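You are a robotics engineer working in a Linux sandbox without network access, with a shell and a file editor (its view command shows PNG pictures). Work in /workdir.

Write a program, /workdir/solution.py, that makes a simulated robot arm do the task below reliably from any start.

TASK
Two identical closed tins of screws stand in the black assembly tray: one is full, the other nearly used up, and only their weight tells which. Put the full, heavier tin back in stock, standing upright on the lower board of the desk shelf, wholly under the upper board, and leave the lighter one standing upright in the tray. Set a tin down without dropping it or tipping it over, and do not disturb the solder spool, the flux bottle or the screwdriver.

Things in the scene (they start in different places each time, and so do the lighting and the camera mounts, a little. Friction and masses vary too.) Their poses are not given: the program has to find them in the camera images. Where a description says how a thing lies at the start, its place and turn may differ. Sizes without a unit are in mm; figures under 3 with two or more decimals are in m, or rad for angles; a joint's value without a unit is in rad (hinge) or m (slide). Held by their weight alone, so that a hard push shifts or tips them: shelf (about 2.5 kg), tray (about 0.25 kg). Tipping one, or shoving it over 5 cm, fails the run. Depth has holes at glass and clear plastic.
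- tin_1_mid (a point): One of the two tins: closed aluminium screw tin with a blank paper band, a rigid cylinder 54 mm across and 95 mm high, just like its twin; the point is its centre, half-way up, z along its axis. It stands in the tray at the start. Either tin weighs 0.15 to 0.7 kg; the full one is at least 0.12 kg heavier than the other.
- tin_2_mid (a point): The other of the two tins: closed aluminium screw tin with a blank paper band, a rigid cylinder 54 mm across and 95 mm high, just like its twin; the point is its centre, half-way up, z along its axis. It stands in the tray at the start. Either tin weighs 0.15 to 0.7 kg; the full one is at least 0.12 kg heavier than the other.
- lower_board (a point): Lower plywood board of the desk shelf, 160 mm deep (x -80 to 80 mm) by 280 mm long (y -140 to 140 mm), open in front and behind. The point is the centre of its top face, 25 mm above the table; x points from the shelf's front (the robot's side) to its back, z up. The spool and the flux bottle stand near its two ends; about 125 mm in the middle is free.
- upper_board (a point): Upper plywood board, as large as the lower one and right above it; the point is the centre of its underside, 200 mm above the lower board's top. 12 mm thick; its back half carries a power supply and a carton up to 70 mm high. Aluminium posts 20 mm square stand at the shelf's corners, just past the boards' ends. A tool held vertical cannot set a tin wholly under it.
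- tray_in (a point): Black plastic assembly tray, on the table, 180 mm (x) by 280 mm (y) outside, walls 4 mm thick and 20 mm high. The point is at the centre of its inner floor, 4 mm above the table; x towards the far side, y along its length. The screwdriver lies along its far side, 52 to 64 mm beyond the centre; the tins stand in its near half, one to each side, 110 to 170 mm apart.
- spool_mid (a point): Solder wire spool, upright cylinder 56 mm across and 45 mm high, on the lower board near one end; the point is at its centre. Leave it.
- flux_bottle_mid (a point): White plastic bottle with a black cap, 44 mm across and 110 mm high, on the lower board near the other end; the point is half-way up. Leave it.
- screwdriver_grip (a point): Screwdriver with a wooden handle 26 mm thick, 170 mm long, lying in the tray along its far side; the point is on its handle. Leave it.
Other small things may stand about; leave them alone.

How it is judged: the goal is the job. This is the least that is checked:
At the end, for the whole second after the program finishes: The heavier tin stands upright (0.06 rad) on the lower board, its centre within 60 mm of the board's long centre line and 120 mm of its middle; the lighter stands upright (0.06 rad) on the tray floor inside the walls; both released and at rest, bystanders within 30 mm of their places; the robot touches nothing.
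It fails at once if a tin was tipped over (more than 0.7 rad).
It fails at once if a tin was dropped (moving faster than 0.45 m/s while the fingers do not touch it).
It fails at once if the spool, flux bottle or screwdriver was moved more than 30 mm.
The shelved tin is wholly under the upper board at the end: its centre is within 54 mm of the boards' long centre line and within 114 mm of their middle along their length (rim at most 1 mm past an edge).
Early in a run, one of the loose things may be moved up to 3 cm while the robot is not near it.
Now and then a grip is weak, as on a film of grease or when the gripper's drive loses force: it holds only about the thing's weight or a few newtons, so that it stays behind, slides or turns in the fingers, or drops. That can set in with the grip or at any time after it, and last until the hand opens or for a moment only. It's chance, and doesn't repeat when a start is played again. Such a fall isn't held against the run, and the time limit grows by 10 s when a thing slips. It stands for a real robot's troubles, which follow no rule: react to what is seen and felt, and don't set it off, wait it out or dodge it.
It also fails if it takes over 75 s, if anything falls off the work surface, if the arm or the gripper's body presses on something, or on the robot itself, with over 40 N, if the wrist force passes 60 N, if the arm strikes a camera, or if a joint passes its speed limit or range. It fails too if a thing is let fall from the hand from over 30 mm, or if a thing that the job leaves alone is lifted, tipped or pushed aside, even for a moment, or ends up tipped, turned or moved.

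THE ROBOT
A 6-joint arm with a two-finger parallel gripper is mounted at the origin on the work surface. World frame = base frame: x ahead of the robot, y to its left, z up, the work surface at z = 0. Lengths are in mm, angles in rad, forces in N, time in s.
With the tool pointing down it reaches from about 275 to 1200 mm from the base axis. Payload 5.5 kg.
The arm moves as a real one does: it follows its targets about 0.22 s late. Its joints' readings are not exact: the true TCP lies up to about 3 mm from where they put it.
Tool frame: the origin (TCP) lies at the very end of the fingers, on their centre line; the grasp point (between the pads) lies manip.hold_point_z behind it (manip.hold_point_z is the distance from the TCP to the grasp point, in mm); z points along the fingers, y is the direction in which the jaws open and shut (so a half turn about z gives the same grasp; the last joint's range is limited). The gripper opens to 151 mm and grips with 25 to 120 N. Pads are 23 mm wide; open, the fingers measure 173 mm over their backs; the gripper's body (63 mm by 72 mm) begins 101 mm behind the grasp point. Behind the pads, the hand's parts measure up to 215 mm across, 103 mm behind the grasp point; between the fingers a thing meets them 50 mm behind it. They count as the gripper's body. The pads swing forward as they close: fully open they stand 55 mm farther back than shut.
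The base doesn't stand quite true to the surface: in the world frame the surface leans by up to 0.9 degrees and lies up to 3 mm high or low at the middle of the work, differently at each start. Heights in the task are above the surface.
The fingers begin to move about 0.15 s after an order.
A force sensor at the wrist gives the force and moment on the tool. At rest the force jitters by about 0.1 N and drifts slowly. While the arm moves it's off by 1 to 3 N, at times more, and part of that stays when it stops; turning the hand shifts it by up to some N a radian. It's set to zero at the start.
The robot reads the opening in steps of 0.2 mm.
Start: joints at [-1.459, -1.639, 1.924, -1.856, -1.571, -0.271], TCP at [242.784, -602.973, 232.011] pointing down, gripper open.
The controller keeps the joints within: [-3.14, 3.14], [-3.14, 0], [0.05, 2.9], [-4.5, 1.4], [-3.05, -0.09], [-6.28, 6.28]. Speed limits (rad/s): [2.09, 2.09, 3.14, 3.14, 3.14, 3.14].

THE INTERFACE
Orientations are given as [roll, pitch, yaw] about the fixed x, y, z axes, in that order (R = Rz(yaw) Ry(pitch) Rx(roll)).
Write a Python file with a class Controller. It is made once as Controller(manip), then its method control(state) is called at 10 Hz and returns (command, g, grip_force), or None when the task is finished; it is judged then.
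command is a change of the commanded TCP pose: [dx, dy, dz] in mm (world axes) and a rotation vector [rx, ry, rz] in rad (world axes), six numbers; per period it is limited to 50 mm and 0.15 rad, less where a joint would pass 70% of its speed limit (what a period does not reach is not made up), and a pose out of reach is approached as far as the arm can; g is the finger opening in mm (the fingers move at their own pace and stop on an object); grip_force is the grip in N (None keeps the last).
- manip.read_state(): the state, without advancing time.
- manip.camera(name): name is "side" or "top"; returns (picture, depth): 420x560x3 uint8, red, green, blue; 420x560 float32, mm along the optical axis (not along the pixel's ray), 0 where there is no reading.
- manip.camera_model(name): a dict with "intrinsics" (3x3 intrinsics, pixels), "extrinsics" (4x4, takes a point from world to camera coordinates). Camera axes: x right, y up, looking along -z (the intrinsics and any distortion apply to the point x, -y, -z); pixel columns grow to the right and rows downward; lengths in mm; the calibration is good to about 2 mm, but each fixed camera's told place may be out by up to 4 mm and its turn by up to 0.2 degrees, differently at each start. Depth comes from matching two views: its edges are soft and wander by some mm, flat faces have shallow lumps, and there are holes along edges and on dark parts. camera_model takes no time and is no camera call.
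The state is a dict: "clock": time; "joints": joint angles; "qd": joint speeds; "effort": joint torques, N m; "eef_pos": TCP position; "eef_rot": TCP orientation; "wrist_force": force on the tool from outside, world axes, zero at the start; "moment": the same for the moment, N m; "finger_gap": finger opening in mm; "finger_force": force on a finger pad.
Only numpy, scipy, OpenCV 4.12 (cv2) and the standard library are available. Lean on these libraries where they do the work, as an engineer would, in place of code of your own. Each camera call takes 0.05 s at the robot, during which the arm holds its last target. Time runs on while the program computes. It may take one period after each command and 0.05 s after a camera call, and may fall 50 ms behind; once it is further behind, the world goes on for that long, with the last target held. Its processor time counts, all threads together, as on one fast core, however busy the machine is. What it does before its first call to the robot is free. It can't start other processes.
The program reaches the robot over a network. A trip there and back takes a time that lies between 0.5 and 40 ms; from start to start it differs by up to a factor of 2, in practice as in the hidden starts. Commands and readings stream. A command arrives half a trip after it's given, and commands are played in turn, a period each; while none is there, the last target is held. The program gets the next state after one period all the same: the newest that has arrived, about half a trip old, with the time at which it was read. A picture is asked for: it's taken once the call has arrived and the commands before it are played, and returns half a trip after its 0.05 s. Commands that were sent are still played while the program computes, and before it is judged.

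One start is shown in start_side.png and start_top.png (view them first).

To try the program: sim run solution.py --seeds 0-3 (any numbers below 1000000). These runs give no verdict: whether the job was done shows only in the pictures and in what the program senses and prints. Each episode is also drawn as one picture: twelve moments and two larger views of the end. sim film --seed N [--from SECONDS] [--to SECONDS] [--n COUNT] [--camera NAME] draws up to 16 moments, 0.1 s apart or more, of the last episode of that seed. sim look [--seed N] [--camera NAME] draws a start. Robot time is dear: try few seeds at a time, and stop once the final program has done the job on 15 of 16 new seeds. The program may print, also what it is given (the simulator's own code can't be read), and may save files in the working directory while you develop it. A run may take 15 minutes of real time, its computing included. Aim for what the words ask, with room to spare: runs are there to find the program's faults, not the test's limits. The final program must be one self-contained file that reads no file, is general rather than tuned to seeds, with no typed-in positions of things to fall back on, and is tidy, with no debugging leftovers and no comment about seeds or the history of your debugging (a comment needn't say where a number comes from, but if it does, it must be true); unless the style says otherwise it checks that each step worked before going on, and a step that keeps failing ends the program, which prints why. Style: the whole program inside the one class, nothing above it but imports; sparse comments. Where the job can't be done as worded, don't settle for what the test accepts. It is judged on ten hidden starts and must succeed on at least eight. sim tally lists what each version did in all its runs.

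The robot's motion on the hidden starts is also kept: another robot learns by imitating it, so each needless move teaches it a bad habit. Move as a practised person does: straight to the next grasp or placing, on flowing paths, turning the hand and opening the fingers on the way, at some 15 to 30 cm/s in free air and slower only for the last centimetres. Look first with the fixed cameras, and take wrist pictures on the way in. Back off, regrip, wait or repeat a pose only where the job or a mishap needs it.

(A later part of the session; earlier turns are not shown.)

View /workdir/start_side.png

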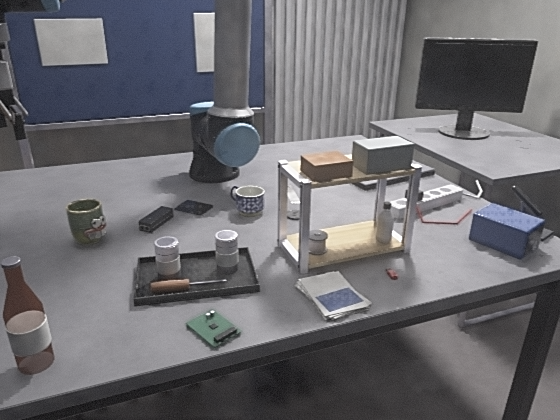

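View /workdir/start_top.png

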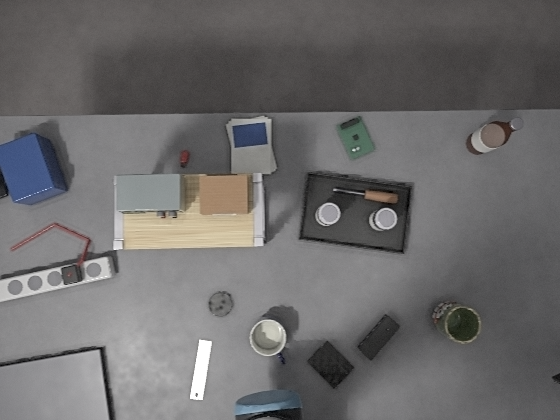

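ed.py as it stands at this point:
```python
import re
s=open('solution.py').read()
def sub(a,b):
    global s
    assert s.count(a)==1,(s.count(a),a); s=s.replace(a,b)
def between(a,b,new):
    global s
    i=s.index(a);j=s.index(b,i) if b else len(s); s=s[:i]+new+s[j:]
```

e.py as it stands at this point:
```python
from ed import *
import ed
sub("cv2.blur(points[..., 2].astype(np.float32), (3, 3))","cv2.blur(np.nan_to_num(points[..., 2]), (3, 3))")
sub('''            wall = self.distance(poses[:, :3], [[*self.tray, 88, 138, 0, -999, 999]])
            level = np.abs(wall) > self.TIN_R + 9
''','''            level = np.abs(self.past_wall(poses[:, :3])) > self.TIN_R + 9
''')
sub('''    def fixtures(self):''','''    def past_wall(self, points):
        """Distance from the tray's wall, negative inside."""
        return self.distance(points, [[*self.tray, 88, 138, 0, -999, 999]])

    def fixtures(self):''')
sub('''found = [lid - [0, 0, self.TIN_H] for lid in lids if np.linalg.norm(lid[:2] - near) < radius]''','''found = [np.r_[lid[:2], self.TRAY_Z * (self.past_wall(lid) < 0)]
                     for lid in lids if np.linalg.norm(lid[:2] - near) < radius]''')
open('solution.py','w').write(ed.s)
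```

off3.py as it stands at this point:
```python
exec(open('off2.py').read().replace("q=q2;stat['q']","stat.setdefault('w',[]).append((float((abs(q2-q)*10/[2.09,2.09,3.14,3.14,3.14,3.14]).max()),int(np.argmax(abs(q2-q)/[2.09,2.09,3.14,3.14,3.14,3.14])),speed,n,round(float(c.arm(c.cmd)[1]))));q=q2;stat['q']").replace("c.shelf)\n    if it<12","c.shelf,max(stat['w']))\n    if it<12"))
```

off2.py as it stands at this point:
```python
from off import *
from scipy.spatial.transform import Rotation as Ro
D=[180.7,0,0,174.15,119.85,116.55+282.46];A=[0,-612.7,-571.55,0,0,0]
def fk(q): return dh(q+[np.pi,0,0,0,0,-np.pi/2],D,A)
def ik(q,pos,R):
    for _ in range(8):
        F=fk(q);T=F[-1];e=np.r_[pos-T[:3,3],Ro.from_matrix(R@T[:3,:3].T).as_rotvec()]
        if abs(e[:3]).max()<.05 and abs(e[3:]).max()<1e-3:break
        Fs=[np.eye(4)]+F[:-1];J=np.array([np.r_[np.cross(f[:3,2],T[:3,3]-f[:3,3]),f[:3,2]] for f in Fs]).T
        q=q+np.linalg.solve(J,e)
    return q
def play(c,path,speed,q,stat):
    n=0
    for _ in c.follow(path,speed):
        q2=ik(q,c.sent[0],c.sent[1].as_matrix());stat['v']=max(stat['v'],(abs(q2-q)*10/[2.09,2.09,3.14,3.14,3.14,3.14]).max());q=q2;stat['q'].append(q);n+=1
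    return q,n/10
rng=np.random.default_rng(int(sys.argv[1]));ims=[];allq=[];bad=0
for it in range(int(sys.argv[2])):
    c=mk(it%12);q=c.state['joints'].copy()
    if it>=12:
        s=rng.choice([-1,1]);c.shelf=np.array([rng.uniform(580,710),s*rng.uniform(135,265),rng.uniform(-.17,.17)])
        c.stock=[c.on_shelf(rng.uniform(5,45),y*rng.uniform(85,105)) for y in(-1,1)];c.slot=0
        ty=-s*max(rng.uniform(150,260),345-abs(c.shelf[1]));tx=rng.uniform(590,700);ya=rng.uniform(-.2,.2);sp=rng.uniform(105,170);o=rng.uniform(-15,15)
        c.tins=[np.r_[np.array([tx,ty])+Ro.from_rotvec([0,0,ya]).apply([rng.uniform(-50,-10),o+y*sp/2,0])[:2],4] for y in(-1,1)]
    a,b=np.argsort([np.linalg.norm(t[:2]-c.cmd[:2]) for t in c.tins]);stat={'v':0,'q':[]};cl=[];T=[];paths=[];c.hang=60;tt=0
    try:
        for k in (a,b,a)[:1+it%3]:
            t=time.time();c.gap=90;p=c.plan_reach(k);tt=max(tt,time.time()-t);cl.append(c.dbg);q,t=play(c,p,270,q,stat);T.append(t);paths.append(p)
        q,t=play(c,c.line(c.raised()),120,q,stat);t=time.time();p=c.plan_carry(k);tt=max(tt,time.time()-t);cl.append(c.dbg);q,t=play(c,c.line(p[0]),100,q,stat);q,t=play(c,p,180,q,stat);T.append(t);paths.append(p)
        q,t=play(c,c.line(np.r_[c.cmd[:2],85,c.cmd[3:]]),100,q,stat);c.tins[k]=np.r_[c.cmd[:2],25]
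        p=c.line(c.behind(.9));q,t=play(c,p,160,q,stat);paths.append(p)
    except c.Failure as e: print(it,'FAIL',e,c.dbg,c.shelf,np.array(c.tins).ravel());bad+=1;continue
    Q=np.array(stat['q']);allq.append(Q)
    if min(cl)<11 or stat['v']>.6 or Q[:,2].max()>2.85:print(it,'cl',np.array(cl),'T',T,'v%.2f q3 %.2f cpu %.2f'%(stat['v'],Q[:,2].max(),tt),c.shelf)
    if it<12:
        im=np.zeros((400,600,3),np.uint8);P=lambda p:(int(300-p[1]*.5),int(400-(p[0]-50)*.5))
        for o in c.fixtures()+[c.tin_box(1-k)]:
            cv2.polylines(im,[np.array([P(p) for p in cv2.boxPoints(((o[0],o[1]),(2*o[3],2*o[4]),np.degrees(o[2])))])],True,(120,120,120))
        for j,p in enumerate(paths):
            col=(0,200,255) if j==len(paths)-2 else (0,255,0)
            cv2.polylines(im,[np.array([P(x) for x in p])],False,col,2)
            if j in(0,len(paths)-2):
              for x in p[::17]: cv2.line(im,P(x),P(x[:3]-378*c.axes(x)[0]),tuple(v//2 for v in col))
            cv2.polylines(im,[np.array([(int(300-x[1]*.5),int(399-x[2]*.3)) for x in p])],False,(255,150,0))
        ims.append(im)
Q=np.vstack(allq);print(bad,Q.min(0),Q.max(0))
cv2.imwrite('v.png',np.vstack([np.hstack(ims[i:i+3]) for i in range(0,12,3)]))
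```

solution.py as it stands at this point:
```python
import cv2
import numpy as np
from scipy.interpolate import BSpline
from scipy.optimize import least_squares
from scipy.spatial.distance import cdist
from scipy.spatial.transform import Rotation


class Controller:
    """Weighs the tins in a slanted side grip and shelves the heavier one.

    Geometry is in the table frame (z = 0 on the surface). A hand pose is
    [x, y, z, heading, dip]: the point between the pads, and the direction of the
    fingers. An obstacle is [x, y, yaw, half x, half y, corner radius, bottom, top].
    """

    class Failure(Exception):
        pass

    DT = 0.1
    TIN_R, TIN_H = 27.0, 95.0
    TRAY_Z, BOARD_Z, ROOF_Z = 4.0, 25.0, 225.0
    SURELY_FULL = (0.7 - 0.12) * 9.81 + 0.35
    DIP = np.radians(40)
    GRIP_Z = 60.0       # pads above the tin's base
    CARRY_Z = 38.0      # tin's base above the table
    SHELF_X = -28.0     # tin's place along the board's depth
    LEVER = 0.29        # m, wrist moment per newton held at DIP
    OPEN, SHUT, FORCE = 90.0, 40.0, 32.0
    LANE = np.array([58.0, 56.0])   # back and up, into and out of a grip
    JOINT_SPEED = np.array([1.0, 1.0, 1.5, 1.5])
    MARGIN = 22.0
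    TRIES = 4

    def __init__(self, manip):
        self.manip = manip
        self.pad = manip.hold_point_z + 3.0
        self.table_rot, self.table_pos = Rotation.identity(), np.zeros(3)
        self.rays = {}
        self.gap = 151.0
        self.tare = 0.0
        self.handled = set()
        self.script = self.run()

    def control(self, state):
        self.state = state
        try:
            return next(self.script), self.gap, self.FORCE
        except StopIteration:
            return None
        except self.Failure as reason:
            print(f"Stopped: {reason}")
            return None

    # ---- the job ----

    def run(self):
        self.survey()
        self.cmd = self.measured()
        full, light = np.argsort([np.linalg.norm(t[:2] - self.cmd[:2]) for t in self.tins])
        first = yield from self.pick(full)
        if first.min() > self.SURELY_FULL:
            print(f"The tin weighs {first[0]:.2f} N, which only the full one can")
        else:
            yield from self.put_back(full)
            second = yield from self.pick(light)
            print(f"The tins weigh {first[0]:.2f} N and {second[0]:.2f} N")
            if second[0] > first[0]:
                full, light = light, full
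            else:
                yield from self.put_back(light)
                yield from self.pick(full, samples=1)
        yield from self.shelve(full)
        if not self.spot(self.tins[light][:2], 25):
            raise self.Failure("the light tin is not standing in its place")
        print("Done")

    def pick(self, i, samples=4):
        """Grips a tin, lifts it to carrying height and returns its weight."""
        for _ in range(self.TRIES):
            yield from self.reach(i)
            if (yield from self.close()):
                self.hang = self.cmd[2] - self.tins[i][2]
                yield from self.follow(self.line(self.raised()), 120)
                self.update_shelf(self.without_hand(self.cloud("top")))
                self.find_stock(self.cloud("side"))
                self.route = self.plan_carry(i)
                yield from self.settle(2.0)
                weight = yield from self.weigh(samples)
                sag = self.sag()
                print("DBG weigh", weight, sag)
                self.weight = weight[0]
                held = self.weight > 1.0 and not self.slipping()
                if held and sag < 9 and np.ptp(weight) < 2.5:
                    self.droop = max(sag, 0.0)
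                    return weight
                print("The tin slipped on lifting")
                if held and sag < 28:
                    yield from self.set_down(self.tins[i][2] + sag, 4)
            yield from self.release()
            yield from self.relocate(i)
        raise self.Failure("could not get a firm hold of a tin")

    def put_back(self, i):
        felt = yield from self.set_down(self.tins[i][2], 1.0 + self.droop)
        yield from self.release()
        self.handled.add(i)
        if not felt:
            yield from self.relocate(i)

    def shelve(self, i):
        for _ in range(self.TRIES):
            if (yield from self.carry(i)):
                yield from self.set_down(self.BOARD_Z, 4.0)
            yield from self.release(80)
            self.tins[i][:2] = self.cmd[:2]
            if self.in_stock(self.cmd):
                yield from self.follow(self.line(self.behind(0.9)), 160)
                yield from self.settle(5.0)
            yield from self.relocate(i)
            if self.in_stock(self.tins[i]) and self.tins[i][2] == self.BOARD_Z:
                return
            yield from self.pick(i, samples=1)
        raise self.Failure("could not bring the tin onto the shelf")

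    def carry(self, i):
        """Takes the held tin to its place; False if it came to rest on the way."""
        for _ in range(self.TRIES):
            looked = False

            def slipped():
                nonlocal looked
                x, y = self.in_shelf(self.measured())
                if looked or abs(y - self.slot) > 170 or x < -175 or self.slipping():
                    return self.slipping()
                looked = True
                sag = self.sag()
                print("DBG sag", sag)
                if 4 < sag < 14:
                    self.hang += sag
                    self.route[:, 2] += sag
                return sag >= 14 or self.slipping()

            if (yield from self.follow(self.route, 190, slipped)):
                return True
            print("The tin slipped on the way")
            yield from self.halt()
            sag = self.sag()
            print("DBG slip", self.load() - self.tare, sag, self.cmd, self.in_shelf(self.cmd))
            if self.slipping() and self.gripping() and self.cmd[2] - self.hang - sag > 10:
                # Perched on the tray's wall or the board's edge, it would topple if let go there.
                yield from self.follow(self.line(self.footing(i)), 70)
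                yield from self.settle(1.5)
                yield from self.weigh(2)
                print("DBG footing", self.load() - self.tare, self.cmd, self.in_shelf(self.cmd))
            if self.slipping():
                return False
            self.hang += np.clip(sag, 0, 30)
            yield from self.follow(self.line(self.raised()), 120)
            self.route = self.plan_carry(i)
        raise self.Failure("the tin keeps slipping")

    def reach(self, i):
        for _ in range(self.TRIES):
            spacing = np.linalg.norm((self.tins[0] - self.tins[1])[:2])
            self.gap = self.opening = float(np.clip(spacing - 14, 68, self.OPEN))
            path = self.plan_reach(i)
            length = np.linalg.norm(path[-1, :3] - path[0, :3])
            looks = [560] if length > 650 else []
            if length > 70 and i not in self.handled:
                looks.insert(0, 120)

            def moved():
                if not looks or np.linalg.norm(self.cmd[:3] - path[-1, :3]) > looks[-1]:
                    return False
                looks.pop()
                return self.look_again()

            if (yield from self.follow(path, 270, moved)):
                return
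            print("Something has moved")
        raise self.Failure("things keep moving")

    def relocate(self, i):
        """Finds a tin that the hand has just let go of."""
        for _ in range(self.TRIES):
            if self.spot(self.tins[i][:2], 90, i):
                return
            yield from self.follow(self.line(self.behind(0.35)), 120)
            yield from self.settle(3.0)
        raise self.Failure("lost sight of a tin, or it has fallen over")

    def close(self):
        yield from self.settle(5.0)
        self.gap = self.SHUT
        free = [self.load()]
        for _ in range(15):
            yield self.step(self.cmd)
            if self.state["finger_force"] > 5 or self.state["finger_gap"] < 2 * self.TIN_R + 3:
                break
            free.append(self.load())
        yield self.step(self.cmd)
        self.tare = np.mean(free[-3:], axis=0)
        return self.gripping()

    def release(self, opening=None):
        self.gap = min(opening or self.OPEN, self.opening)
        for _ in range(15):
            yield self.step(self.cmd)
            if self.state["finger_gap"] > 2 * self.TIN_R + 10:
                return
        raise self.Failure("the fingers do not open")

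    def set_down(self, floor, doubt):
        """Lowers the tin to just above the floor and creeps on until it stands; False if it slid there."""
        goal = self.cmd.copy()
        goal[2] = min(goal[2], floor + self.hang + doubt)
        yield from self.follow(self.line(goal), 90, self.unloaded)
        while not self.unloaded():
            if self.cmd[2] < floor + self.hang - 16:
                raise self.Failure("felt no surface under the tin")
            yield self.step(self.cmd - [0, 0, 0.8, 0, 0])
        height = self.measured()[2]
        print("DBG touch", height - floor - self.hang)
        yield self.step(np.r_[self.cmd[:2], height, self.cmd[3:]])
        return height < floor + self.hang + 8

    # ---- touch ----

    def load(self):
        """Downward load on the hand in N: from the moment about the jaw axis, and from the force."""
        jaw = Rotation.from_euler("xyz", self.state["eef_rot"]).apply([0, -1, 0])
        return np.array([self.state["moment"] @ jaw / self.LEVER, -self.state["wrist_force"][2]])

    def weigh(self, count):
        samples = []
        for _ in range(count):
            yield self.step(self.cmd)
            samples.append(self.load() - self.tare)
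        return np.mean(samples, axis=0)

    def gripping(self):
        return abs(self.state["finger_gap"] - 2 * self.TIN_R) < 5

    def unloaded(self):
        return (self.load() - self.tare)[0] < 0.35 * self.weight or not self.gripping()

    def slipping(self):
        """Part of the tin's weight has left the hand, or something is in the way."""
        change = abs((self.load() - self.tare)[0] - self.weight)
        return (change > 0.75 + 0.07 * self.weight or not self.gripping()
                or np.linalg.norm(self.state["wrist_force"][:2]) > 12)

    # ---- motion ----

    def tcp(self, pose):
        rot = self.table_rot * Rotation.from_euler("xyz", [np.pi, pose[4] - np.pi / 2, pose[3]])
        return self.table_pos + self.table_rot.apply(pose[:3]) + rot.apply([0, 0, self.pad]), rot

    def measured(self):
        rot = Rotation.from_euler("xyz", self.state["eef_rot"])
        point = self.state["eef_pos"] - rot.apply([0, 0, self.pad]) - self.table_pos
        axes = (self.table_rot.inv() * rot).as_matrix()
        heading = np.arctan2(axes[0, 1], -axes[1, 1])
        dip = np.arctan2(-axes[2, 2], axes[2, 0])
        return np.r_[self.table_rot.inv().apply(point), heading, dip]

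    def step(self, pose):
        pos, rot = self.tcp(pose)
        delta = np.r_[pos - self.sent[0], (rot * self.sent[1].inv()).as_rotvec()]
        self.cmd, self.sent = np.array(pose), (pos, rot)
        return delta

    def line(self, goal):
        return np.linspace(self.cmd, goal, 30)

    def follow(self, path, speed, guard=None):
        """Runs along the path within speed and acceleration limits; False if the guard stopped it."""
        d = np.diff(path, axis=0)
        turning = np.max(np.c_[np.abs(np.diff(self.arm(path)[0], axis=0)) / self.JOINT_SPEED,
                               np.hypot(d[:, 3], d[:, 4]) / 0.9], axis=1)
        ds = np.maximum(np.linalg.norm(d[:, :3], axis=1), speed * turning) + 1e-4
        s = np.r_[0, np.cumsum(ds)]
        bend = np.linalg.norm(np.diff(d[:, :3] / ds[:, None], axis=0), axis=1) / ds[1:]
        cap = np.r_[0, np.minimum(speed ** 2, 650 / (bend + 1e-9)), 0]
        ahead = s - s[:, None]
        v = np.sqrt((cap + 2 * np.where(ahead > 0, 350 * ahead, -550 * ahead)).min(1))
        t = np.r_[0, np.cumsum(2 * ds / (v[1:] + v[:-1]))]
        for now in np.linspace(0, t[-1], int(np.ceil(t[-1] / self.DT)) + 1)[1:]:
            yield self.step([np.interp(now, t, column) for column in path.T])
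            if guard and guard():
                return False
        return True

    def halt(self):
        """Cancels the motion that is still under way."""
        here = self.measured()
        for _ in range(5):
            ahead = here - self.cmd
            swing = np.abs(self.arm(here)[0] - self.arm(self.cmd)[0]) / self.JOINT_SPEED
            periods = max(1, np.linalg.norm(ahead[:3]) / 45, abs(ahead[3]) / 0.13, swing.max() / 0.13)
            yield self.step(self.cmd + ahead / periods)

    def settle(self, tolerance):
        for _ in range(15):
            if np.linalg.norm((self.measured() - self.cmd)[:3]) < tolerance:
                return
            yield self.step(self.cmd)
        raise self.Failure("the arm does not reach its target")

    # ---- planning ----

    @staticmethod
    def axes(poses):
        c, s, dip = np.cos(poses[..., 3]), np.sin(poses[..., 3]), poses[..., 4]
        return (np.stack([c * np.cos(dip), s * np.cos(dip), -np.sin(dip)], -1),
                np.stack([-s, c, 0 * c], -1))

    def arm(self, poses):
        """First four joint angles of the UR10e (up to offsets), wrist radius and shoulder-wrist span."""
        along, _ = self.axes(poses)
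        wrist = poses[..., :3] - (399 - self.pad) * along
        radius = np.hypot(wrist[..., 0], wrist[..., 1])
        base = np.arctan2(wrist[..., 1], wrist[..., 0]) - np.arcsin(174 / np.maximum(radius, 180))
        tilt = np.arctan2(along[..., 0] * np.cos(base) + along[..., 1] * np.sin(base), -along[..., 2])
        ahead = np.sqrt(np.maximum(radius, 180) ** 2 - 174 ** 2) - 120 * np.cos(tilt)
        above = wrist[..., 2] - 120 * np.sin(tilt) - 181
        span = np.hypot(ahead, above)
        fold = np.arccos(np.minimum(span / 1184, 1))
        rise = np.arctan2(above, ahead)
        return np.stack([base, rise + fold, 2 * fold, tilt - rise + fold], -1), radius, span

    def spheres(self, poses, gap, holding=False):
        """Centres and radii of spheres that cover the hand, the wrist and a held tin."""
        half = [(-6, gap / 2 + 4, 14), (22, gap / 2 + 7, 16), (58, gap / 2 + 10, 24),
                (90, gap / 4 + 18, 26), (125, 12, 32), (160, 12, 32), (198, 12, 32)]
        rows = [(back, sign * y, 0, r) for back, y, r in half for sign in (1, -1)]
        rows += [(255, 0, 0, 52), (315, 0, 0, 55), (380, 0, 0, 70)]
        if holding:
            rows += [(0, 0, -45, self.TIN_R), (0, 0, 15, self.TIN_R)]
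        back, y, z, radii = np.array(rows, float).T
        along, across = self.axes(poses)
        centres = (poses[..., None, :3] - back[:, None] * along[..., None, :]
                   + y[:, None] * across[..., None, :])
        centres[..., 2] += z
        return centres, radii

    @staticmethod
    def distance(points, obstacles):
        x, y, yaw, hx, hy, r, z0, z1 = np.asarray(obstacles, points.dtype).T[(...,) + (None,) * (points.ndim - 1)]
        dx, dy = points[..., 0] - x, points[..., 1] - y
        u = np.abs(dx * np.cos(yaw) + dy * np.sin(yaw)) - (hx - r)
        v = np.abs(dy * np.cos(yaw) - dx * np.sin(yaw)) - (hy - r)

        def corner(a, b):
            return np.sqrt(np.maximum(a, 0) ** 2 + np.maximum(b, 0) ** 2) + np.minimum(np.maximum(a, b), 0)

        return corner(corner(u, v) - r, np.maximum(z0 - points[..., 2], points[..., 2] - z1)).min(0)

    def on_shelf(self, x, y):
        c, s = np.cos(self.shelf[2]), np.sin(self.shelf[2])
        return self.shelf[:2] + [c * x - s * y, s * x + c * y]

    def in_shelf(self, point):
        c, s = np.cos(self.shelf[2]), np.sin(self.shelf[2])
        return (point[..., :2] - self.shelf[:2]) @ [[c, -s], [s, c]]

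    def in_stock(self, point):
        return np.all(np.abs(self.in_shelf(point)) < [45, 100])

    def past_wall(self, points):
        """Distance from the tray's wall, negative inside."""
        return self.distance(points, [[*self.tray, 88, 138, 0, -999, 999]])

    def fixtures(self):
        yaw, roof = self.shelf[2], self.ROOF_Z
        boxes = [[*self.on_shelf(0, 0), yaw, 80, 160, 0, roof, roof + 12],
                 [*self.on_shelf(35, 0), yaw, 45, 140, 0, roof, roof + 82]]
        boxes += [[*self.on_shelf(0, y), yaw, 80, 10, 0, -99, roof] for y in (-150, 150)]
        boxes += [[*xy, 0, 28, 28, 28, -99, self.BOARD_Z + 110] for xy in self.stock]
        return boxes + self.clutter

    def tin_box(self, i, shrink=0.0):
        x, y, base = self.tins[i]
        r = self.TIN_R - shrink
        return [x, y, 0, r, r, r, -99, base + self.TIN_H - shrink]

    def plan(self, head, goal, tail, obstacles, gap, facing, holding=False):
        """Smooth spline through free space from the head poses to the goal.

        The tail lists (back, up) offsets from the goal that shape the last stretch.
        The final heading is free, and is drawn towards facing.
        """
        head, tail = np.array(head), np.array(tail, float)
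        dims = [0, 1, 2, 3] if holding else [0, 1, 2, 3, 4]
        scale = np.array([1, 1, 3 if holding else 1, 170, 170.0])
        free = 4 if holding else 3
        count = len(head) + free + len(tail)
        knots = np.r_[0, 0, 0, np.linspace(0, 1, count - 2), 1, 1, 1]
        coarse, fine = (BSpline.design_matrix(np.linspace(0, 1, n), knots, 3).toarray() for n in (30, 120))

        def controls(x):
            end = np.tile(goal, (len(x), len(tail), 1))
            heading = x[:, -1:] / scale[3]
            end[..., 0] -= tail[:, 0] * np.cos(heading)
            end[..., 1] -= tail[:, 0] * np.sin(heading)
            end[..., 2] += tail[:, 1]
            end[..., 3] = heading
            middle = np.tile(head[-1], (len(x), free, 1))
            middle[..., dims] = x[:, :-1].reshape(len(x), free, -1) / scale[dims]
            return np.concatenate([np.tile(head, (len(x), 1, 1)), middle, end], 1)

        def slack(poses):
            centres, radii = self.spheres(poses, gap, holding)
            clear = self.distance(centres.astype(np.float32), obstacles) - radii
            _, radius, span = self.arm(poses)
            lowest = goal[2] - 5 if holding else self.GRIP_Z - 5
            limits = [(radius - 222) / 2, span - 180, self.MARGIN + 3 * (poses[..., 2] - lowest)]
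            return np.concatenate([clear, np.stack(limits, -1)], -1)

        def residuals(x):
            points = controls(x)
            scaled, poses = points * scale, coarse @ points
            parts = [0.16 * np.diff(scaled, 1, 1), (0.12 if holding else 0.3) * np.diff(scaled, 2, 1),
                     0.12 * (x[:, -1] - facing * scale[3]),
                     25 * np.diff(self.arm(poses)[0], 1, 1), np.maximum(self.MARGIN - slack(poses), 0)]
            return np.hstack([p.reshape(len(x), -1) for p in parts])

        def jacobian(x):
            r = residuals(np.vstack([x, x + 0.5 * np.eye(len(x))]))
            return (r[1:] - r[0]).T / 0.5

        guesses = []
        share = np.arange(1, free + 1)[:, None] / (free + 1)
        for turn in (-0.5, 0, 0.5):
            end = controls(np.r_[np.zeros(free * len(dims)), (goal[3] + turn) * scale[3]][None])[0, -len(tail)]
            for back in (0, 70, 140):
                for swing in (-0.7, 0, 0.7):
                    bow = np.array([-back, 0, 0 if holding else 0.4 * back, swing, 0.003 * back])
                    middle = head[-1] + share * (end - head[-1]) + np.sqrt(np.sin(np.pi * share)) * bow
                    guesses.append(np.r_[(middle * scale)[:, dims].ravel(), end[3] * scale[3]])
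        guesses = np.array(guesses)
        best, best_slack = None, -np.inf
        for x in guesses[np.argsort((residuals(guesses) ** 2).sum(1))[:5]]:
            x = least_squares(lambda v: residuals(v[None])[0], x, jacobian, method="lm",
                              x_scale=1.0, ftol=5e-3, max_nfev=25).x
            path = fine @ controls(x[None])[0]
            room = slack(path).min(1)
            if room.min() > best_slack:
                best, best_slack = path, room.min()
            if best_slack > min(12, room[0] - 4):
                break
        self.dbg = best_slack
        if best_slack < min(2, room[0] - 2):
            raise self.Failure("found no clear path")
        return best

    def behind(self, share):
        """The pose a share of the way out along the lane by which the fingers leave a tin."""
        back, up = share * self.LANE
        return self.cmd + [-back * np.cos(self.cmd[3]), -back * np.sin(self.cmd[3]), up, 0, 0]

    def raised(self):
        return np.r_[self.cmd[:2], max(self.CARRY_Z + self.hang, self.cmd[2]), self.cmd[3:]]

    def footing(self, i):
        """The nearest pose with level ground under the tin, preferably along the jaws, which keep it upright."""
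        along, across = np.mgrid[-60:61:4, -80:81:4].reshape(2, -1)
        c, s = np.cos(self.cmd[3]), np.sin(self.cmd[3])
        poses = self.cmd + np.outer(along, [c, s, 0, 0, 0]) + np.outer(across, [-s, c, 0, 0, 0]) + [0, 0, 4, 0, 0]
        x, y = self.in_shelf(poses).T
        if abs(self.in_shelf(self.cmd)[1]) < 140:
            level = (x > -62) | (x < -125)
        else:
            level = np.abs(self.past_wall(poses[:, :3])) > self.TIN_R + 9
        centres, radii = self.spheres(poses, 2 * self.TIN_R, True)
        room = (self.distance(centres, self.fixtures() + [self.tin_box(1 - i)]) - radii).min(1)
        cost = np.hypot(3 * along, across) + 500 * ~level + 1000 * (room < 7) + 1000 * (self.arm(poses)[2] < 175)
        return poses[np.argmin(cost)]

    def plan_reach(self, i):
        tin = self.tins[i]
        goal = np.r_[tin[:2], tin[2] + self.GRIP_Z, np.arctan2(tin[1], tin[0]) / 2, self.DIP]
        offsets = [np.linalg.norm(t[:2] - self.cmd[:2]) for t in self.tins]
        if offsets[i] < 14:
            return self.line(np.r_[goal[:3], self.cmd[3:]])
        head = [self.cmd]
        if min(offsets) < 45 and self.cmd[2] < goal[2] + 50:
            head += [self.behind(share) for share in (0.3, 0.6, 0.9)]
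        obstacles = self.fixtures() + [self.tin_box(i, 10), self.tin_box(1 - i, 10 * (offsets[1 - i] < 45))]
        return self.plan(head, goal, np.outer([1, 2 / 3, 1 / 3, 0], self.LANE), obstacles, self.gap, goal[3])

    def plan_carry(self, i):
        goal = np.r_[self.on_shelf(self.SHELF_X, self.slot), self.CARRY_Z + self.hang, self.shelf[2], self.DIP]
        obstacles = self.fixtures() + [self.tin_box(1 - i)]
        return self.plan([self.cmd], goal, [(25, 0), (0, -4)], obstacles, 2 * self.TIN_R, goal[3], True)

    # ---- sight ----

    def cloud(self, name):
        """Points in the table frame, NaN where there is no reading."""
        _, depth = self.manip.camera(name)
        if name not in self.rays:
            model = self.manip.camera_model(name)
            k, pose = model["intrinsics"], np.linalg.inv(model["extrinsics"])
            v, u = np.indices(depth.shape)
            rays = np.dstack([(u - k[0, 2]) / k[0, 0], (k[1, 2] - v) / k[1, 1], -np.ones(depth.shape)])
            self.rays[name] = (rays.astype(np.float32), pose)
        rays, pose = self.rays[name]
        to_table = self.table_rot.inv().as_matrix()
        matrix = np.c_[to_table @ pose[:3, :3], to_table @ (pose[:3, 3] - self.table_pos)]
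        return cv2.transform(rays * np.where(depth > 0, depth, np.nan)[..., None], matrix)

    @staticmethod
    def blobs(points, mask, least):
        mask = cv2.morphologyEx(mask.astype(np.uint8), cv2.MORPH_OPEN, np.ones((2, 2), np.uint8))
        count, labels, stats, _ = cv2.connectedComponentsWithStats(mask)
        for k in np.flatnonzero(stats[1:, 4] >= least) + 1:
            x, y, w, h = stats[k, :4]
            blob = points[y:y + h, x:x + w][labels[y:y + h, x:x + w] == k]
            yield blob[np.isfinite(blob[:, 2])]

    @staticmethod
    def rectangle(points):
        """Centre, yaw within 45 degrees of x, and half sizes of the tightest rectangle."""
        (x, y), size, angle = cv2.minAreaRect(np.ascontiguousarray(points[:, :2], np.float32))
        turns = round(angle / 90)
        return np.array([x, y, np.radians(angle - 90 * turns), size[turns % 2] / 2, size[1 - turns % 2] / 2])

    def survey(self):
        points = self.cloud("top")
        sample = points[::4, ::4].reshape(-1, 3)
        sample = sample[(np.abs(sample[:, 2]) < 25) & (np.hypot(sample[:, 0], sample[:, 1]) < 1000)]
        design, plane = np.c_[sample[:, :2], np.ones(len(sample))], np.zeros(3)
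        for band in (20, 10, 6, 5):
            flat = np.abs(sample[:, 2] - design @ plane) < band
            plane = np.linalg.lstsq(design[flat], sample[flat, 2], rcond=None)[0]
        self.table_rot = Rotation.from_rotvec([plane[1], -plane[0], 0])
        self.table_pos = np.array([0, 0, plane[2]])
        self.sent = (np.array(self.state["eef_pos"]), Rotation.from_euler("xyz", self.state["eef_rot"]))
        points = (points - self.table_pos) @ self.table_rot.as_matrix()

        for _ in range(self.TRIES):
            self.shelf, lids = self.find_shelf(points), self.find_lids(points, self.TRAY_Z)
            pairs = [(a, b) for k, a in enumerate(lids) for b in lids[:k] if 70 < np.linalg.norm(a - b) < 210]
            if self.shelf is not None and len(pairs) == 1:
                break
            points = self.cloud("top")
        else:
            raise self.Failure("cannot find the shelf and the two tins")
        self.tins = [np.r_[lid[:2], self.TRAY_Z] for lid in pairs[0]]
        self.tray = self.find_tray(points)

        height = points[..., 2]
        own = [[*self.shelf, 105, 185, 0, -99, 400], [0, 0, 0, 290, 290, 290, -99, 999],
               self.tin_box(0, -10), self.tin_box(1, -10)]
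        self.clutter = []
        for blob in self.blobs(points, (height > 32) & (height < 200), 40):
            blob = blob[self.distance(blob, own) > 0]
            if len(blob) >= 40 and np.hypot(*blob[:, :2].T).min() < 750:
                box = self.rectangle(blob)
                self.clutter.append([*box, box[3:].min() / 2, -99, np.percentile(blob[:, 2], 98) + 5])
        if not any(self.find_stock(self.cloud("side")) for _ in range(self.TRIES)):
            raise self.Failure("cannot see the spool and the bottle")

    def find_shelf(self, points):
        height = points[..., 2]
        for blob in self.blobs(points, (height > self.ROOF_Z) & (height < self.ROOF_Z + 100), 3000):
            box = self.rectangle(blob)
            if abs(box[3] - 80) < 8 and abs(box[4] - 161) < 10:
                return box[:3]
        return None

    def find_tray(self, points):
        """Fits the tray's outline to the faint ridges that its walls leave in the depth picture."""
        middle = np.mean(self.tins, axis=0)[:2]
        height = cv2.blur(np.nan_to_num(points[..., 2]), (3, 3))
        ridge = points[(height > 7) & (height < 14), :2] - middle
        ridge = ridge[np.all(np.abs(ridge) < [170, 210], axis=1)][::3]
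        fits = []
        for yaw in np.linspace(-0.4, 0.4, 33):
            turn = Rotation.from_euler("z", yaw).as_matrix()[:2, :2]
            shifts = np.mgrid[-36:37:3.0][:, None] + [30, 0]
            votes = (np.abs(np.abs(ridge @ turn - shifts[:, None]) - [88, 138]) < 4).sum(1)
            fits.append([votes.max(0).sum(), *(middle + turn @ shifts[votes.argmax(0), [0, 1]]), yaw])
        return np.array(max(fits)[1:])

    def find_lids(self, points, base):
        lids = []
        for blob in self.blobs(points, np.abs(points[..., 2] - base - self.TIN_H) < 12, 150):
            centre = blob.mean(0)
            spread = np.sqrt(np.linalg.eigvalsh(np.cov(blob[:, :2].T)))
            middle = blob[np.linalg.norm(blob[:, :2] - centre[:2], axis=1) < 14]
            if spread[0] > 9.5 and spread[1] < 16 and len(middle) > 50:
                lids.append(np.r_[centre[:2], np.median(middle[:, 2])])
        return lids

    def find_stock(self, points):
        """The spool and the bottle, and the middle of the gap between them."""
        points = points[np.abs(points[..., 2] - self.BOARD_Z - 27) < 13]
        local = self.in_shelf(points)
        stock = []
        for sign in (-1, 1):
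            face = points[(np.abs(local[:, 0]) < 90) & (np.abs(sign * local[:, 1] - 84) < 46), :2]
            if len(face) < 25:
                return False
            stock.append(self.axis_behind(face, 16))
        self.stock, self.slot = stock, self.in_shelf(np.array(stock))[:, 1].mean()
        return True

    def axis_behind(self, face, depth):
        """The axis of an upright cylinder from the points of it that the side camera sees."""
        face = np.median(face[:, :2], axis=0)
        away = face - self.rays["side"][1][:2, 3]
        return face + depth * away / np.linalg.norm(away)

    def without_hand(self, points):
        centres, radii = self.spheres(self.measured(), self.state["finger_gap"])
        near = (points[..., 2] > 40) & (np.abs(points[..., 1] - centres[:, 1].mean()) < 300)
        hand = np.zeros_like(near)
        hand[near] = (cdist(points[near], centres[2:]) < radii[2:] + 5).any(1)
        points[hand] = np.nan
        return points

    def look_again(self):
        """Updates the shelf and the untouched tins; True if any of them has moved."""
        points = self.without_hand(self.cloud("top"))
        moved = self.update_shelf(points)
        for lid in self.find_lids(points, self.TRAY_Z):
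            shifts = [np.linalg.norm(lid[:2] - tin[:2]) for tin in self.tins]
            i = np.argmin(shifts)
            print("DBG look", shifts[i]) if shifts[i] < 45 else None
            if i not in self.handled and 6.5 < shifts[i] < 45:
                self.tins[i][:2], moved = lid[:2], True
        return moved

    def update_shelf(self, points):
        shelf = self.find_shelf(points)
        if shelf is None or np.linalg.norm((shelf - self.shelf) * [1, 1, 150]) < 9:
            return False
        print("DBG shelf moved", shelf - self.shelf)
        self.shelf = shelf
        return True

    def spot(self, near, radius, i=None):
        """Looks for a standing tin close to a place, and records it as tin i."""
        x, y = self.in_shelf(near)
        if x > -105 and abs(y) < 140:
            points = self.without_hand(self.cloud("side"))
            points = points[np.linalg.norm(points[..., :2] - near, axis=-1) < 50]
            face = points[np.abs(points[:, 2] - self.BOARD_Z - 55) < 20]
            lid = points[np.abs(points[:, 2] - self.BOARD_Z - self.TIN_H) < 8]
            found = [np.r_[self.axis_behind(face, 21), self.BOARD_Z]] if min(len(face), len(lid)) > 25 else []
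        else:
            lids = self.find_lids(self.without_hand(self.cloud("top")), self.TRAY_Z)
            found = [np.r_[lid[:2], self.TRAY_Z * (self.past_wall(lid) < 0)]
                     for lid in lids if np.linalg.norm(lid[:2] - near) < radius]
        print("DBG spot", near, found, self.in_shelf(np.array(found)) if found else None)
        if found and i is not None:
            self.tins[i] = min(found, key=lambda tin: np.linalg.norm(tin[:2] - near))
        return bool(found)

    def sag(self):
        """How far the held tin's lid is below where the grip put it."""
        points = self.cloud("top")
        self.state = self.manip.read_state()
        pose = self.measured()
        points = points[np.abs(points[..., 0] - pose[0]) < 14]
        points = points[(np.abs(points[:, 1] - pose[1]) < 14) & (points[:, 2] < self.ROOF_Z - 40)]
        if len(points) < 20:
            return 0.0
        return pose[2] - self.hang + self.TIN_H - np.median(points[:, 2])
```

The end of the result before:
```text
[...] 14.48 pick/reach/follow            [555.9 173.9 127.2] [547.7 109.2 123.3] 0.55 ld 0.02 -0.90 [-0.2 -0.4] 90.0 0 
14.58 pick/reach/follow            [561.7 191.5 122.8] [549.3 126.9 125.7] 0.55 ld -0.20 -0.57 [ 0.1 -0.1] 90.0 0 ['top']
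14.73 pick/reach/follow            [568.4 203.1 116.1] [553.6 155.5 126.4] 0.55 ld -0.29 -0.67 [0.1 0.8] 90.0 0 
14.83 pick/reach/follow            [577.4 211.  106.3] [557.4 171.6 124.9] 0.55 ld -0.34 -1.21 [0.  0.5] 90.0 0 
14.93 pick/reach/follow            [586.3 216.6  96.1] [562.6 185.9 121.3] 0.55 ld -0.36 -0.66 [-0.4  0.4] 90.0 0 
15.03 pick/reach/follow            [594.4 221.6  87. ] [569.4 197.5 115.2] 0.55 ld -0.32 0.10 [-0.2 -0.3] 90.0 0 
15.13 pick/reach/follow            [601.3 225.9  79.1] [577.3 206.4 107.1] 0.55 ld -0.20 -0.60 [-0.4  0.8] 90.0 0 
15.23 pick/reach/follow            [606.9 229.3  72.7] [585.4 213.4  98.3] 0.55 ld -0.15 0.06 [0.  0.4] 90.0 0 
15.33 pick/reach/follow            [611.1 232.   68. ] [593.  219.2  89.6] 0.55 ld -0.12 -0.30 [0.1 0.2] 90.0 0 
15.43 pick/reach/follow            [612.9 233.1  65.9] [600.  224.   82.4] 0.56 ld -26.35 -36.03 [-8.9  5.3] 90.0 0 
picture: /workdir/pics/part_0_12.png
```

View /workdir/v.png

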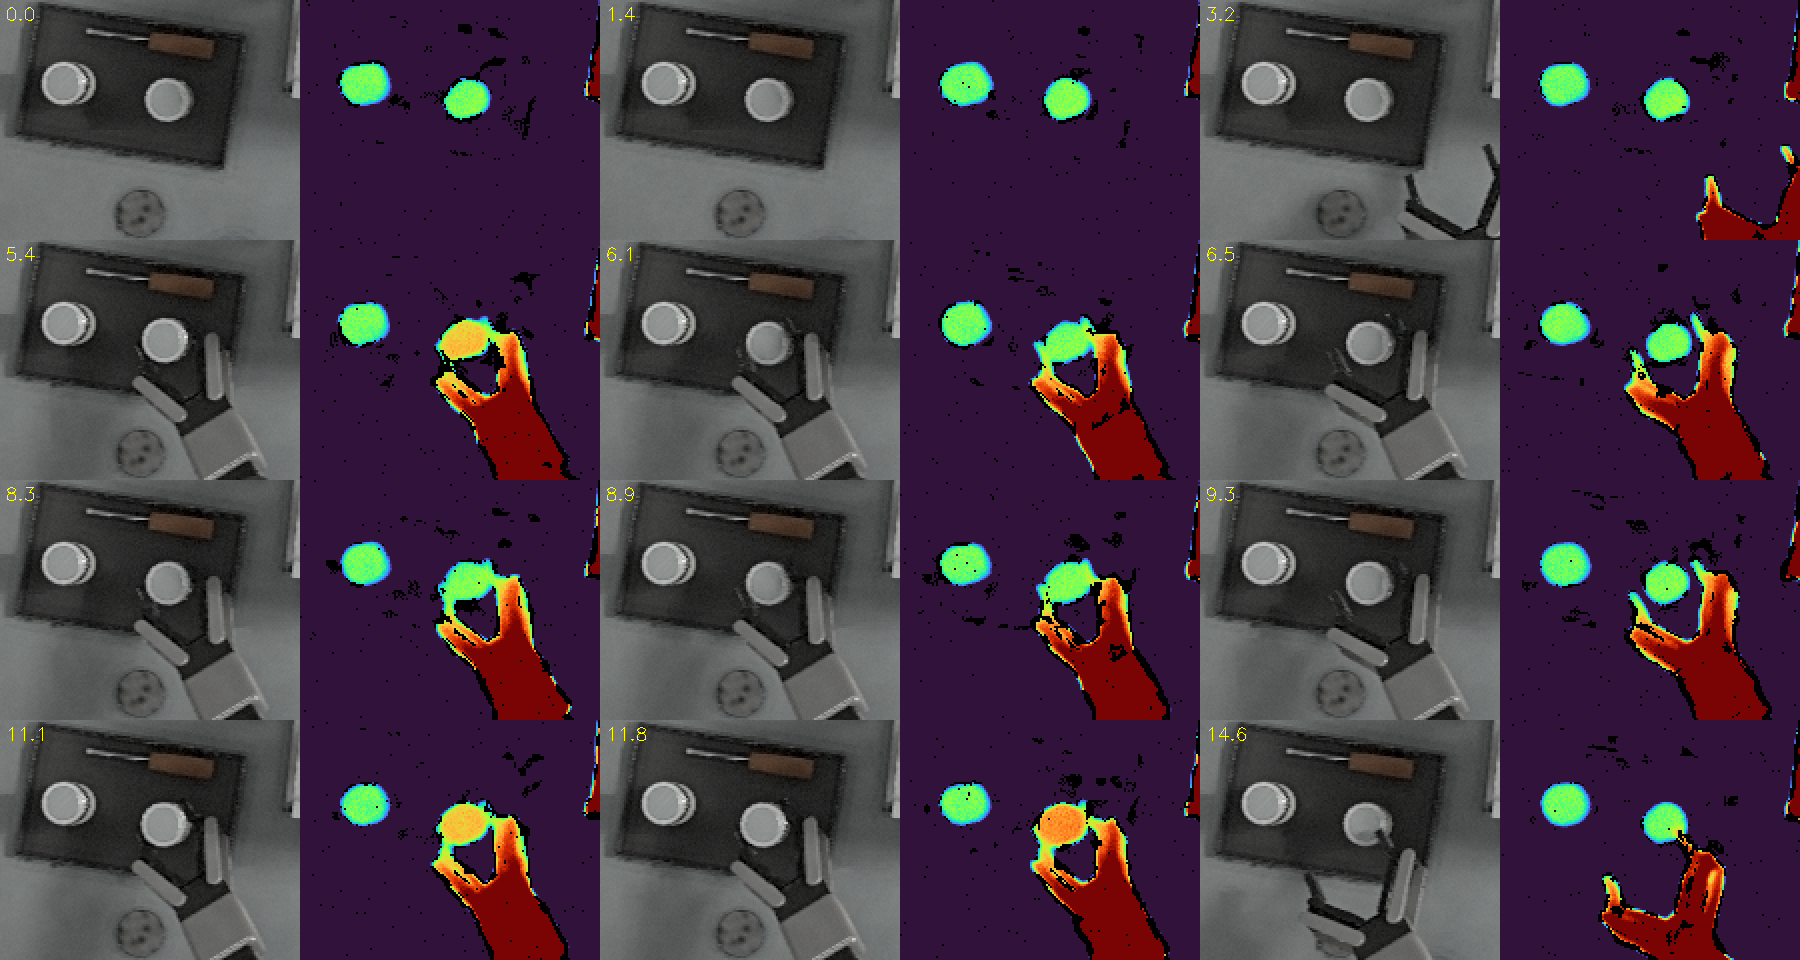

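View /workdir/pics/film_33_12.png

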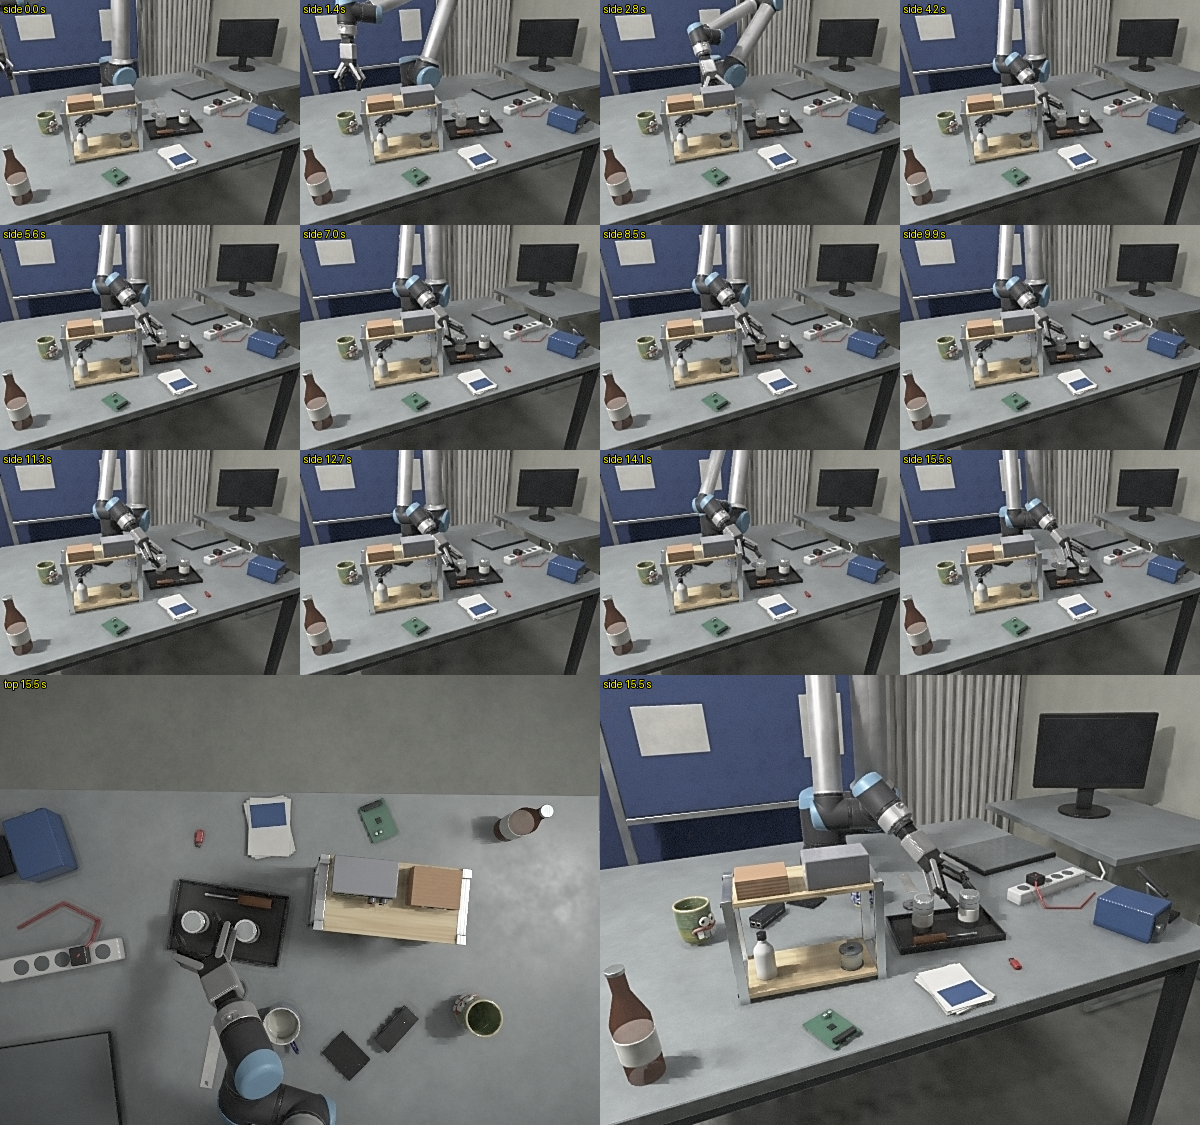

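```bash
cd /workdir; cat > e.py <<'E'
from ed import *
import ed
between('        half = [(-6','    @staticmethod\n    def distance','''        half = [(-6, gap / 2 + 4, 0, 14), (18, gap / 2 + 6, 0, 15), (38, gap / 2 + 10, 0, 18),
                (58, gap / 2 + 18, 15, 17), (58, gap / 2 + 18, -15, 17),
                (84, gap / 4 + 19, 13, 21), (84, gap / 4 + 19, -13, 21),
                (120, 15, 0, 32), (158, 15, 0, 32), (198, 15, 0, 32)]
        rows = [(back, sign * y, x, 0, r) for back, y, x, r in half for sign in (1, -1)]
        rows += [(255, 0, 0, 0, 52), (315, 0, 0, 0, 55), (380, 0, 0, 0, 70)]
        if holding:
            rows += [(0, 0, 0, -45, self.TIN_R + 2), (0, 0, 0, 20, self.TIN_R + 2)]
        rows = np.array(rows, float)
        along, across = self.axes(poses)
        frame = np.stack([-along, across, np.cross(along, across), np.zeros_like(along) + [0, 0, 1]], -2)
        return poses[..., None, :3] + rows[:, :4] @ frame, rows[:, 4]

''')
sub('''    def tin_box(self, i, shrink=0.0):
        x, y, base = self.tins[i]
        r = self.TIN_R - shrink
        return [x, y, 0, r, r, r, -99, base + self.TIN_H - shrink]
''','''    def tin_box(self, i):
        x, y, base = self.tins[i]
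        return [x, y, 0, self.TIN_R, self.TIN_R, self.TIN_R, -99, base + self.TIN_H]

    def clearance(self, poses, held=None):
        """Room around each sphere of the hand. The fingers may pass closer to a tin that they straddle."""
        centres, radii = self.spheres(poses, self.gap if held is None else 2 * self.TIN_R, held is not None)
        centres = centres.astype(np.float32)
        room = self.distance(centres, self.fixtures())
        for i in {0, 1} - {held}:
            aside = ((self.tins[i] - poses[..., :3]) * self.axes(poses)[1]).sum(-1, keepdims=True)
            to_tin = self.distance(centres, [self.tin_box(i)])
            to_tin[..., :6] += (59 - self.gap / 2) * np.exp(-(aside / 12) ** 2)
            room = np.minimum(room, to_tin)
        return room - radii
''')
sub('''        own = [[*self.shelf, 105, 185, 0, -99, 400], [0, 0, 0, 290, 290, 290, -99, 999],
               self.tin_box(0, -10), self.tin_box(1, -10)]''','''        known = [[*self.shelf, 80, 160, 0, -99, 400], [0, 0, 0, 265, 265, 265, -99, 999],
                 self.tin_box(0), self.tin_box(1)]''')
sub('self.distance(blob, own) > 0','self.distance(blob, known) > 25')
sub('def plan(self, head, goal, tail, obstacles, gap, facing, holding=False):','def plan(self, head, goal, tail, held=None):')
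sub('is drawn towards facing.',"is drawn towards the goal's.")
sub('''        head, tail = np.array(head), np.array(tail, float)
''','''        head, tail, holding = np.array(head), np.array(tail, float), held is not None
''')
sub('''            centres, radii = self.spheres(poses, gap, holding)
            clear = self.distance(centres.astype(np.float32), obstacles) - radii
''','')
sub('np.concatenate([clear, np.stack','np.concatenate([self.clearance(poses, held), np.stack')
sub('facing * scale[3]','goal[3] * scale[3]')
sub('''        obstacles = self.fixtures() + [self.tin_box(i, 10), self.tin_box(1 - i, 10 * (offsets[1 - i] < 45))]
''','')
sub('self.LANE), obstacles, self.gap, goal[3])','self.LANE))')
sub('''        obstacles = self.fixtures() + [self.tin_box(1 - i)]
        return self.plan([self.cmd], goal, [(25, 0), (0, -4)], obstacles, 2 * self.TIN_R, goal[3], True)''','''        return self.plan([self.cmd], goal, [(25, 0), (0, -4)], i)''')
between('    def footing(','    def plan_reach(','''    def footing(self, i):
        """The nearest pose with level ground under the tin, going along the jaws, which keep it upright."""
        turn, along, across = np.mgrid[-0.6:0.7:0.2, -24:25:8, -80:81:4].reshape(3, -1)
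        c, s = np.cos(self.cmd[3] + turn), np.sin(self.cmd[3] + turn)
        poses = self.cmd + np.c_[along * c - across * s, along * s + across * c, 4 + 0 * c, turn, 0 * c]
        if abs(self.in_shelf(self.cmd)[1]) < 140:
            level = np.abs(self.in_shelf(poses)[:, 0] + 93) > 31
        else:
            level = np.abs(self.past_wall(poses[:, :3])) > self.TIN_R + 9
        _, radius, span = self.arm(poses)
        blocked = (self.clearance(poses, i).min(1) < 7) | (span < 175) | (radius < 225)
        return poses[np.argmin(np.hypot(8 * along, across) + 50 * np.abs(turn) + 500 * ~level + 1000 * blocked)]

''')
sub('''                yield from self.follow(self.line(self.footing(i)), 70)
''','''                footing = self.footing(i)
                yield from self.follow(self.line(np.r_[self.cmd[:2], footing[2:]]), 70)
                yield from self.follow(self.line(footing), 70)
''')
between('''            def moved():''','    def relocate(','''            def interrupted():
                if looks and np.linalg.norm(self.cmd[:3] - path[-1, :3]) < looks[-1]:
                    looks.pop()
                    return self.look_again()
                return self.bumped()

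            if (yield from self.follow(path, 270, interrupted)):
                return
            if self.bumped():
                print("The hand touched something")
                yield from self.halt()
                yield from self.follow(self.line(self.behind(0.5)), 120)
                yield from self.settle(3.0)
                self.handled.clear()
                self.look_again()
            else:
                print("Something has moved")
        raise self.Failure("could not reach a tin")

''')
sub('''    def gripping(self):''','''    def bumped(self):
        return np.linalg.norm(self.state["wrist_force"]) > 12

    def gripping(self):''')
sub('''        return (change > 0.75 + 0.07 * self.weight or not self.gripping()
                or np.linalg.norm(self.state["wrist_force"][:2]) > 12)''','''        return (change > 0.75 + 0.07 * self.weight or not self.gripping()
                or np.linalg.norm(self.state["wrist_force"][:2]) > 12)''')
open('solution.py','w').write(ed.s)
E
python3 e.py; sed -i 's/t=time.time();p=c.plan_carry/c.gap=40;t=time.time();p=c.plan_carry/; s/if min(cl)<11/if min(cl)<12.5/; s/rng.uniform(105,170)/rng.uniform(110,170)/' off2.py;  python3 off3.py 0 300 | cut -c1-130| tail -60
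```

```text
32 cl [12.14 21.85 21.79 13.93] T [4.2, 2.0, 2.1, 3.2] v0.42 q3 2.81 cpu 0.08 [ 589.59 -196.9    -0.02] (0.4231023245644777, 0, 27
48 cl [13.48  6.54] T [4.3, 3.5] v0.45 q3 2.83 cpu 0.41 [ 581.79 -191.41    0.09] (0.45314232686090355, 1, 270, 32, 328)
96 cl [22.   12.31] T [2.9, 4.5] v0.49 q3 2.82 cpu 0.29 [601.25 146.49  -0.07] (0.4901179435212718, 5, 180, 34, 323)
98 cl [ 9.76 21.9  22.01 13.28] T [4.3, 2.1, 2.1, 2.9] v0.49 q3 2.83 cpu 0.32 [ 589.78 -138.31   -0.1 ] (0.4930053008245945, 0, 27
101 cl [ 8.21 18.5  21.77  4.53] T [4.4, 2.0, 2.0, 3.7] v0.44 q3 2.83 cpu 0.35 [ 583.53 -166.21    0.16] (0.4434007050530391, 0, 2
103 cl [ 5.43  5.43 18.63] T [4.0, 2.1, 2.9] v0.50 q3 2.81 cpu 0.23 [ 586.78 -163.95   -0.14] (0.5008648983594145, 3, 270, 29, 299
114 cl [22.   12.39] T [3.0, 3.5] v0.50 q3 2.82 cpu 0.07 [641.2  206.99  -0.02] (0.4963791970311349, 3, 180, 26, 319)
127 cl [21.12 15.82 16.8 ] T [4.1, 2.8, 3.9] v0.61 q3 2.81 cpu 0.11 [ 703.76 -263.      0.03] (0.6126357258543936, 5, 270, 9, 281)
135 cl [18.82 12.37] T [2.7, 4.2] v0.48 q3 2.80 cpu 0.08 [631.59 200.    -0.09] (0.4751377223710803, 3, 180, 31, 310)
141 cl [22.    8.98] T [2.7, 4.2] v0.36 q3 2.80 cpu 0.56 [585.09 243.39  -0.02] (0.3644365037926659, 0, 180, 9, 316)
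143 cl [ 9.8  15.39 19.93 19.63] T [4.3, 2.0, 2.0, 3.0] v0.44 q3 2.81 cpu 0.30 [ 613.62 -147.58   -0.11] (0.4372223306234423, 1, 2
153 cl [22.    9.75] T [2.8, 3.8] v0.33 q3 2.80 cpu 0.51 [585.13 163.1   -0.01] (0.3296085214819556, 0, 180, 12, 319)
191 cl [12.2  22.01 22.01 14.65] T [4.2, 2.0, 2.0, 3.8] v0.51 q3 2.82 cpu 0.11 [ 590.95 -187.88    0.14] (0.5098394631469623, 3, 1
203 cl [22.   11.59 11.59 13.  ] T [3.0, 2.3, 2.4, 3.6] v0.49 q3 2.82 cpu 0.28 [605.73 236.28   0.01] (0.49083703831522163, 3, 180
219 cl [21.21 12.23] T [4.2, 2.8] v0.47 q3 2.82 cpu 0.13 [ 602.57 -194.9    -0.13] (0.46520327486732077, 1, 270, 31, 299)
247 cl [10.46 22.01 18.63] T [4.2, 2.0, 3.6] v0.48 q3 2.80 cpu 0.32 [ 612.33 -160.37   -0.02] (0.4778074530909415, 3, 180, 14, 307
281 cl [10.33 13.26 13.86 17.92] T [4.1, 2.2, 2.2, 2.9] v0.49 q3 2.80 cpu 0.28 [ 595.29 -194.55   -0.09] (0.4861634265818956, 3, 2
0 [-1.51 -2.48  1.94 -3.89 -2.27 -2.3 ] [ 0.53 -1.24  2.83 -1.31 -0.68  0.8 ]
```

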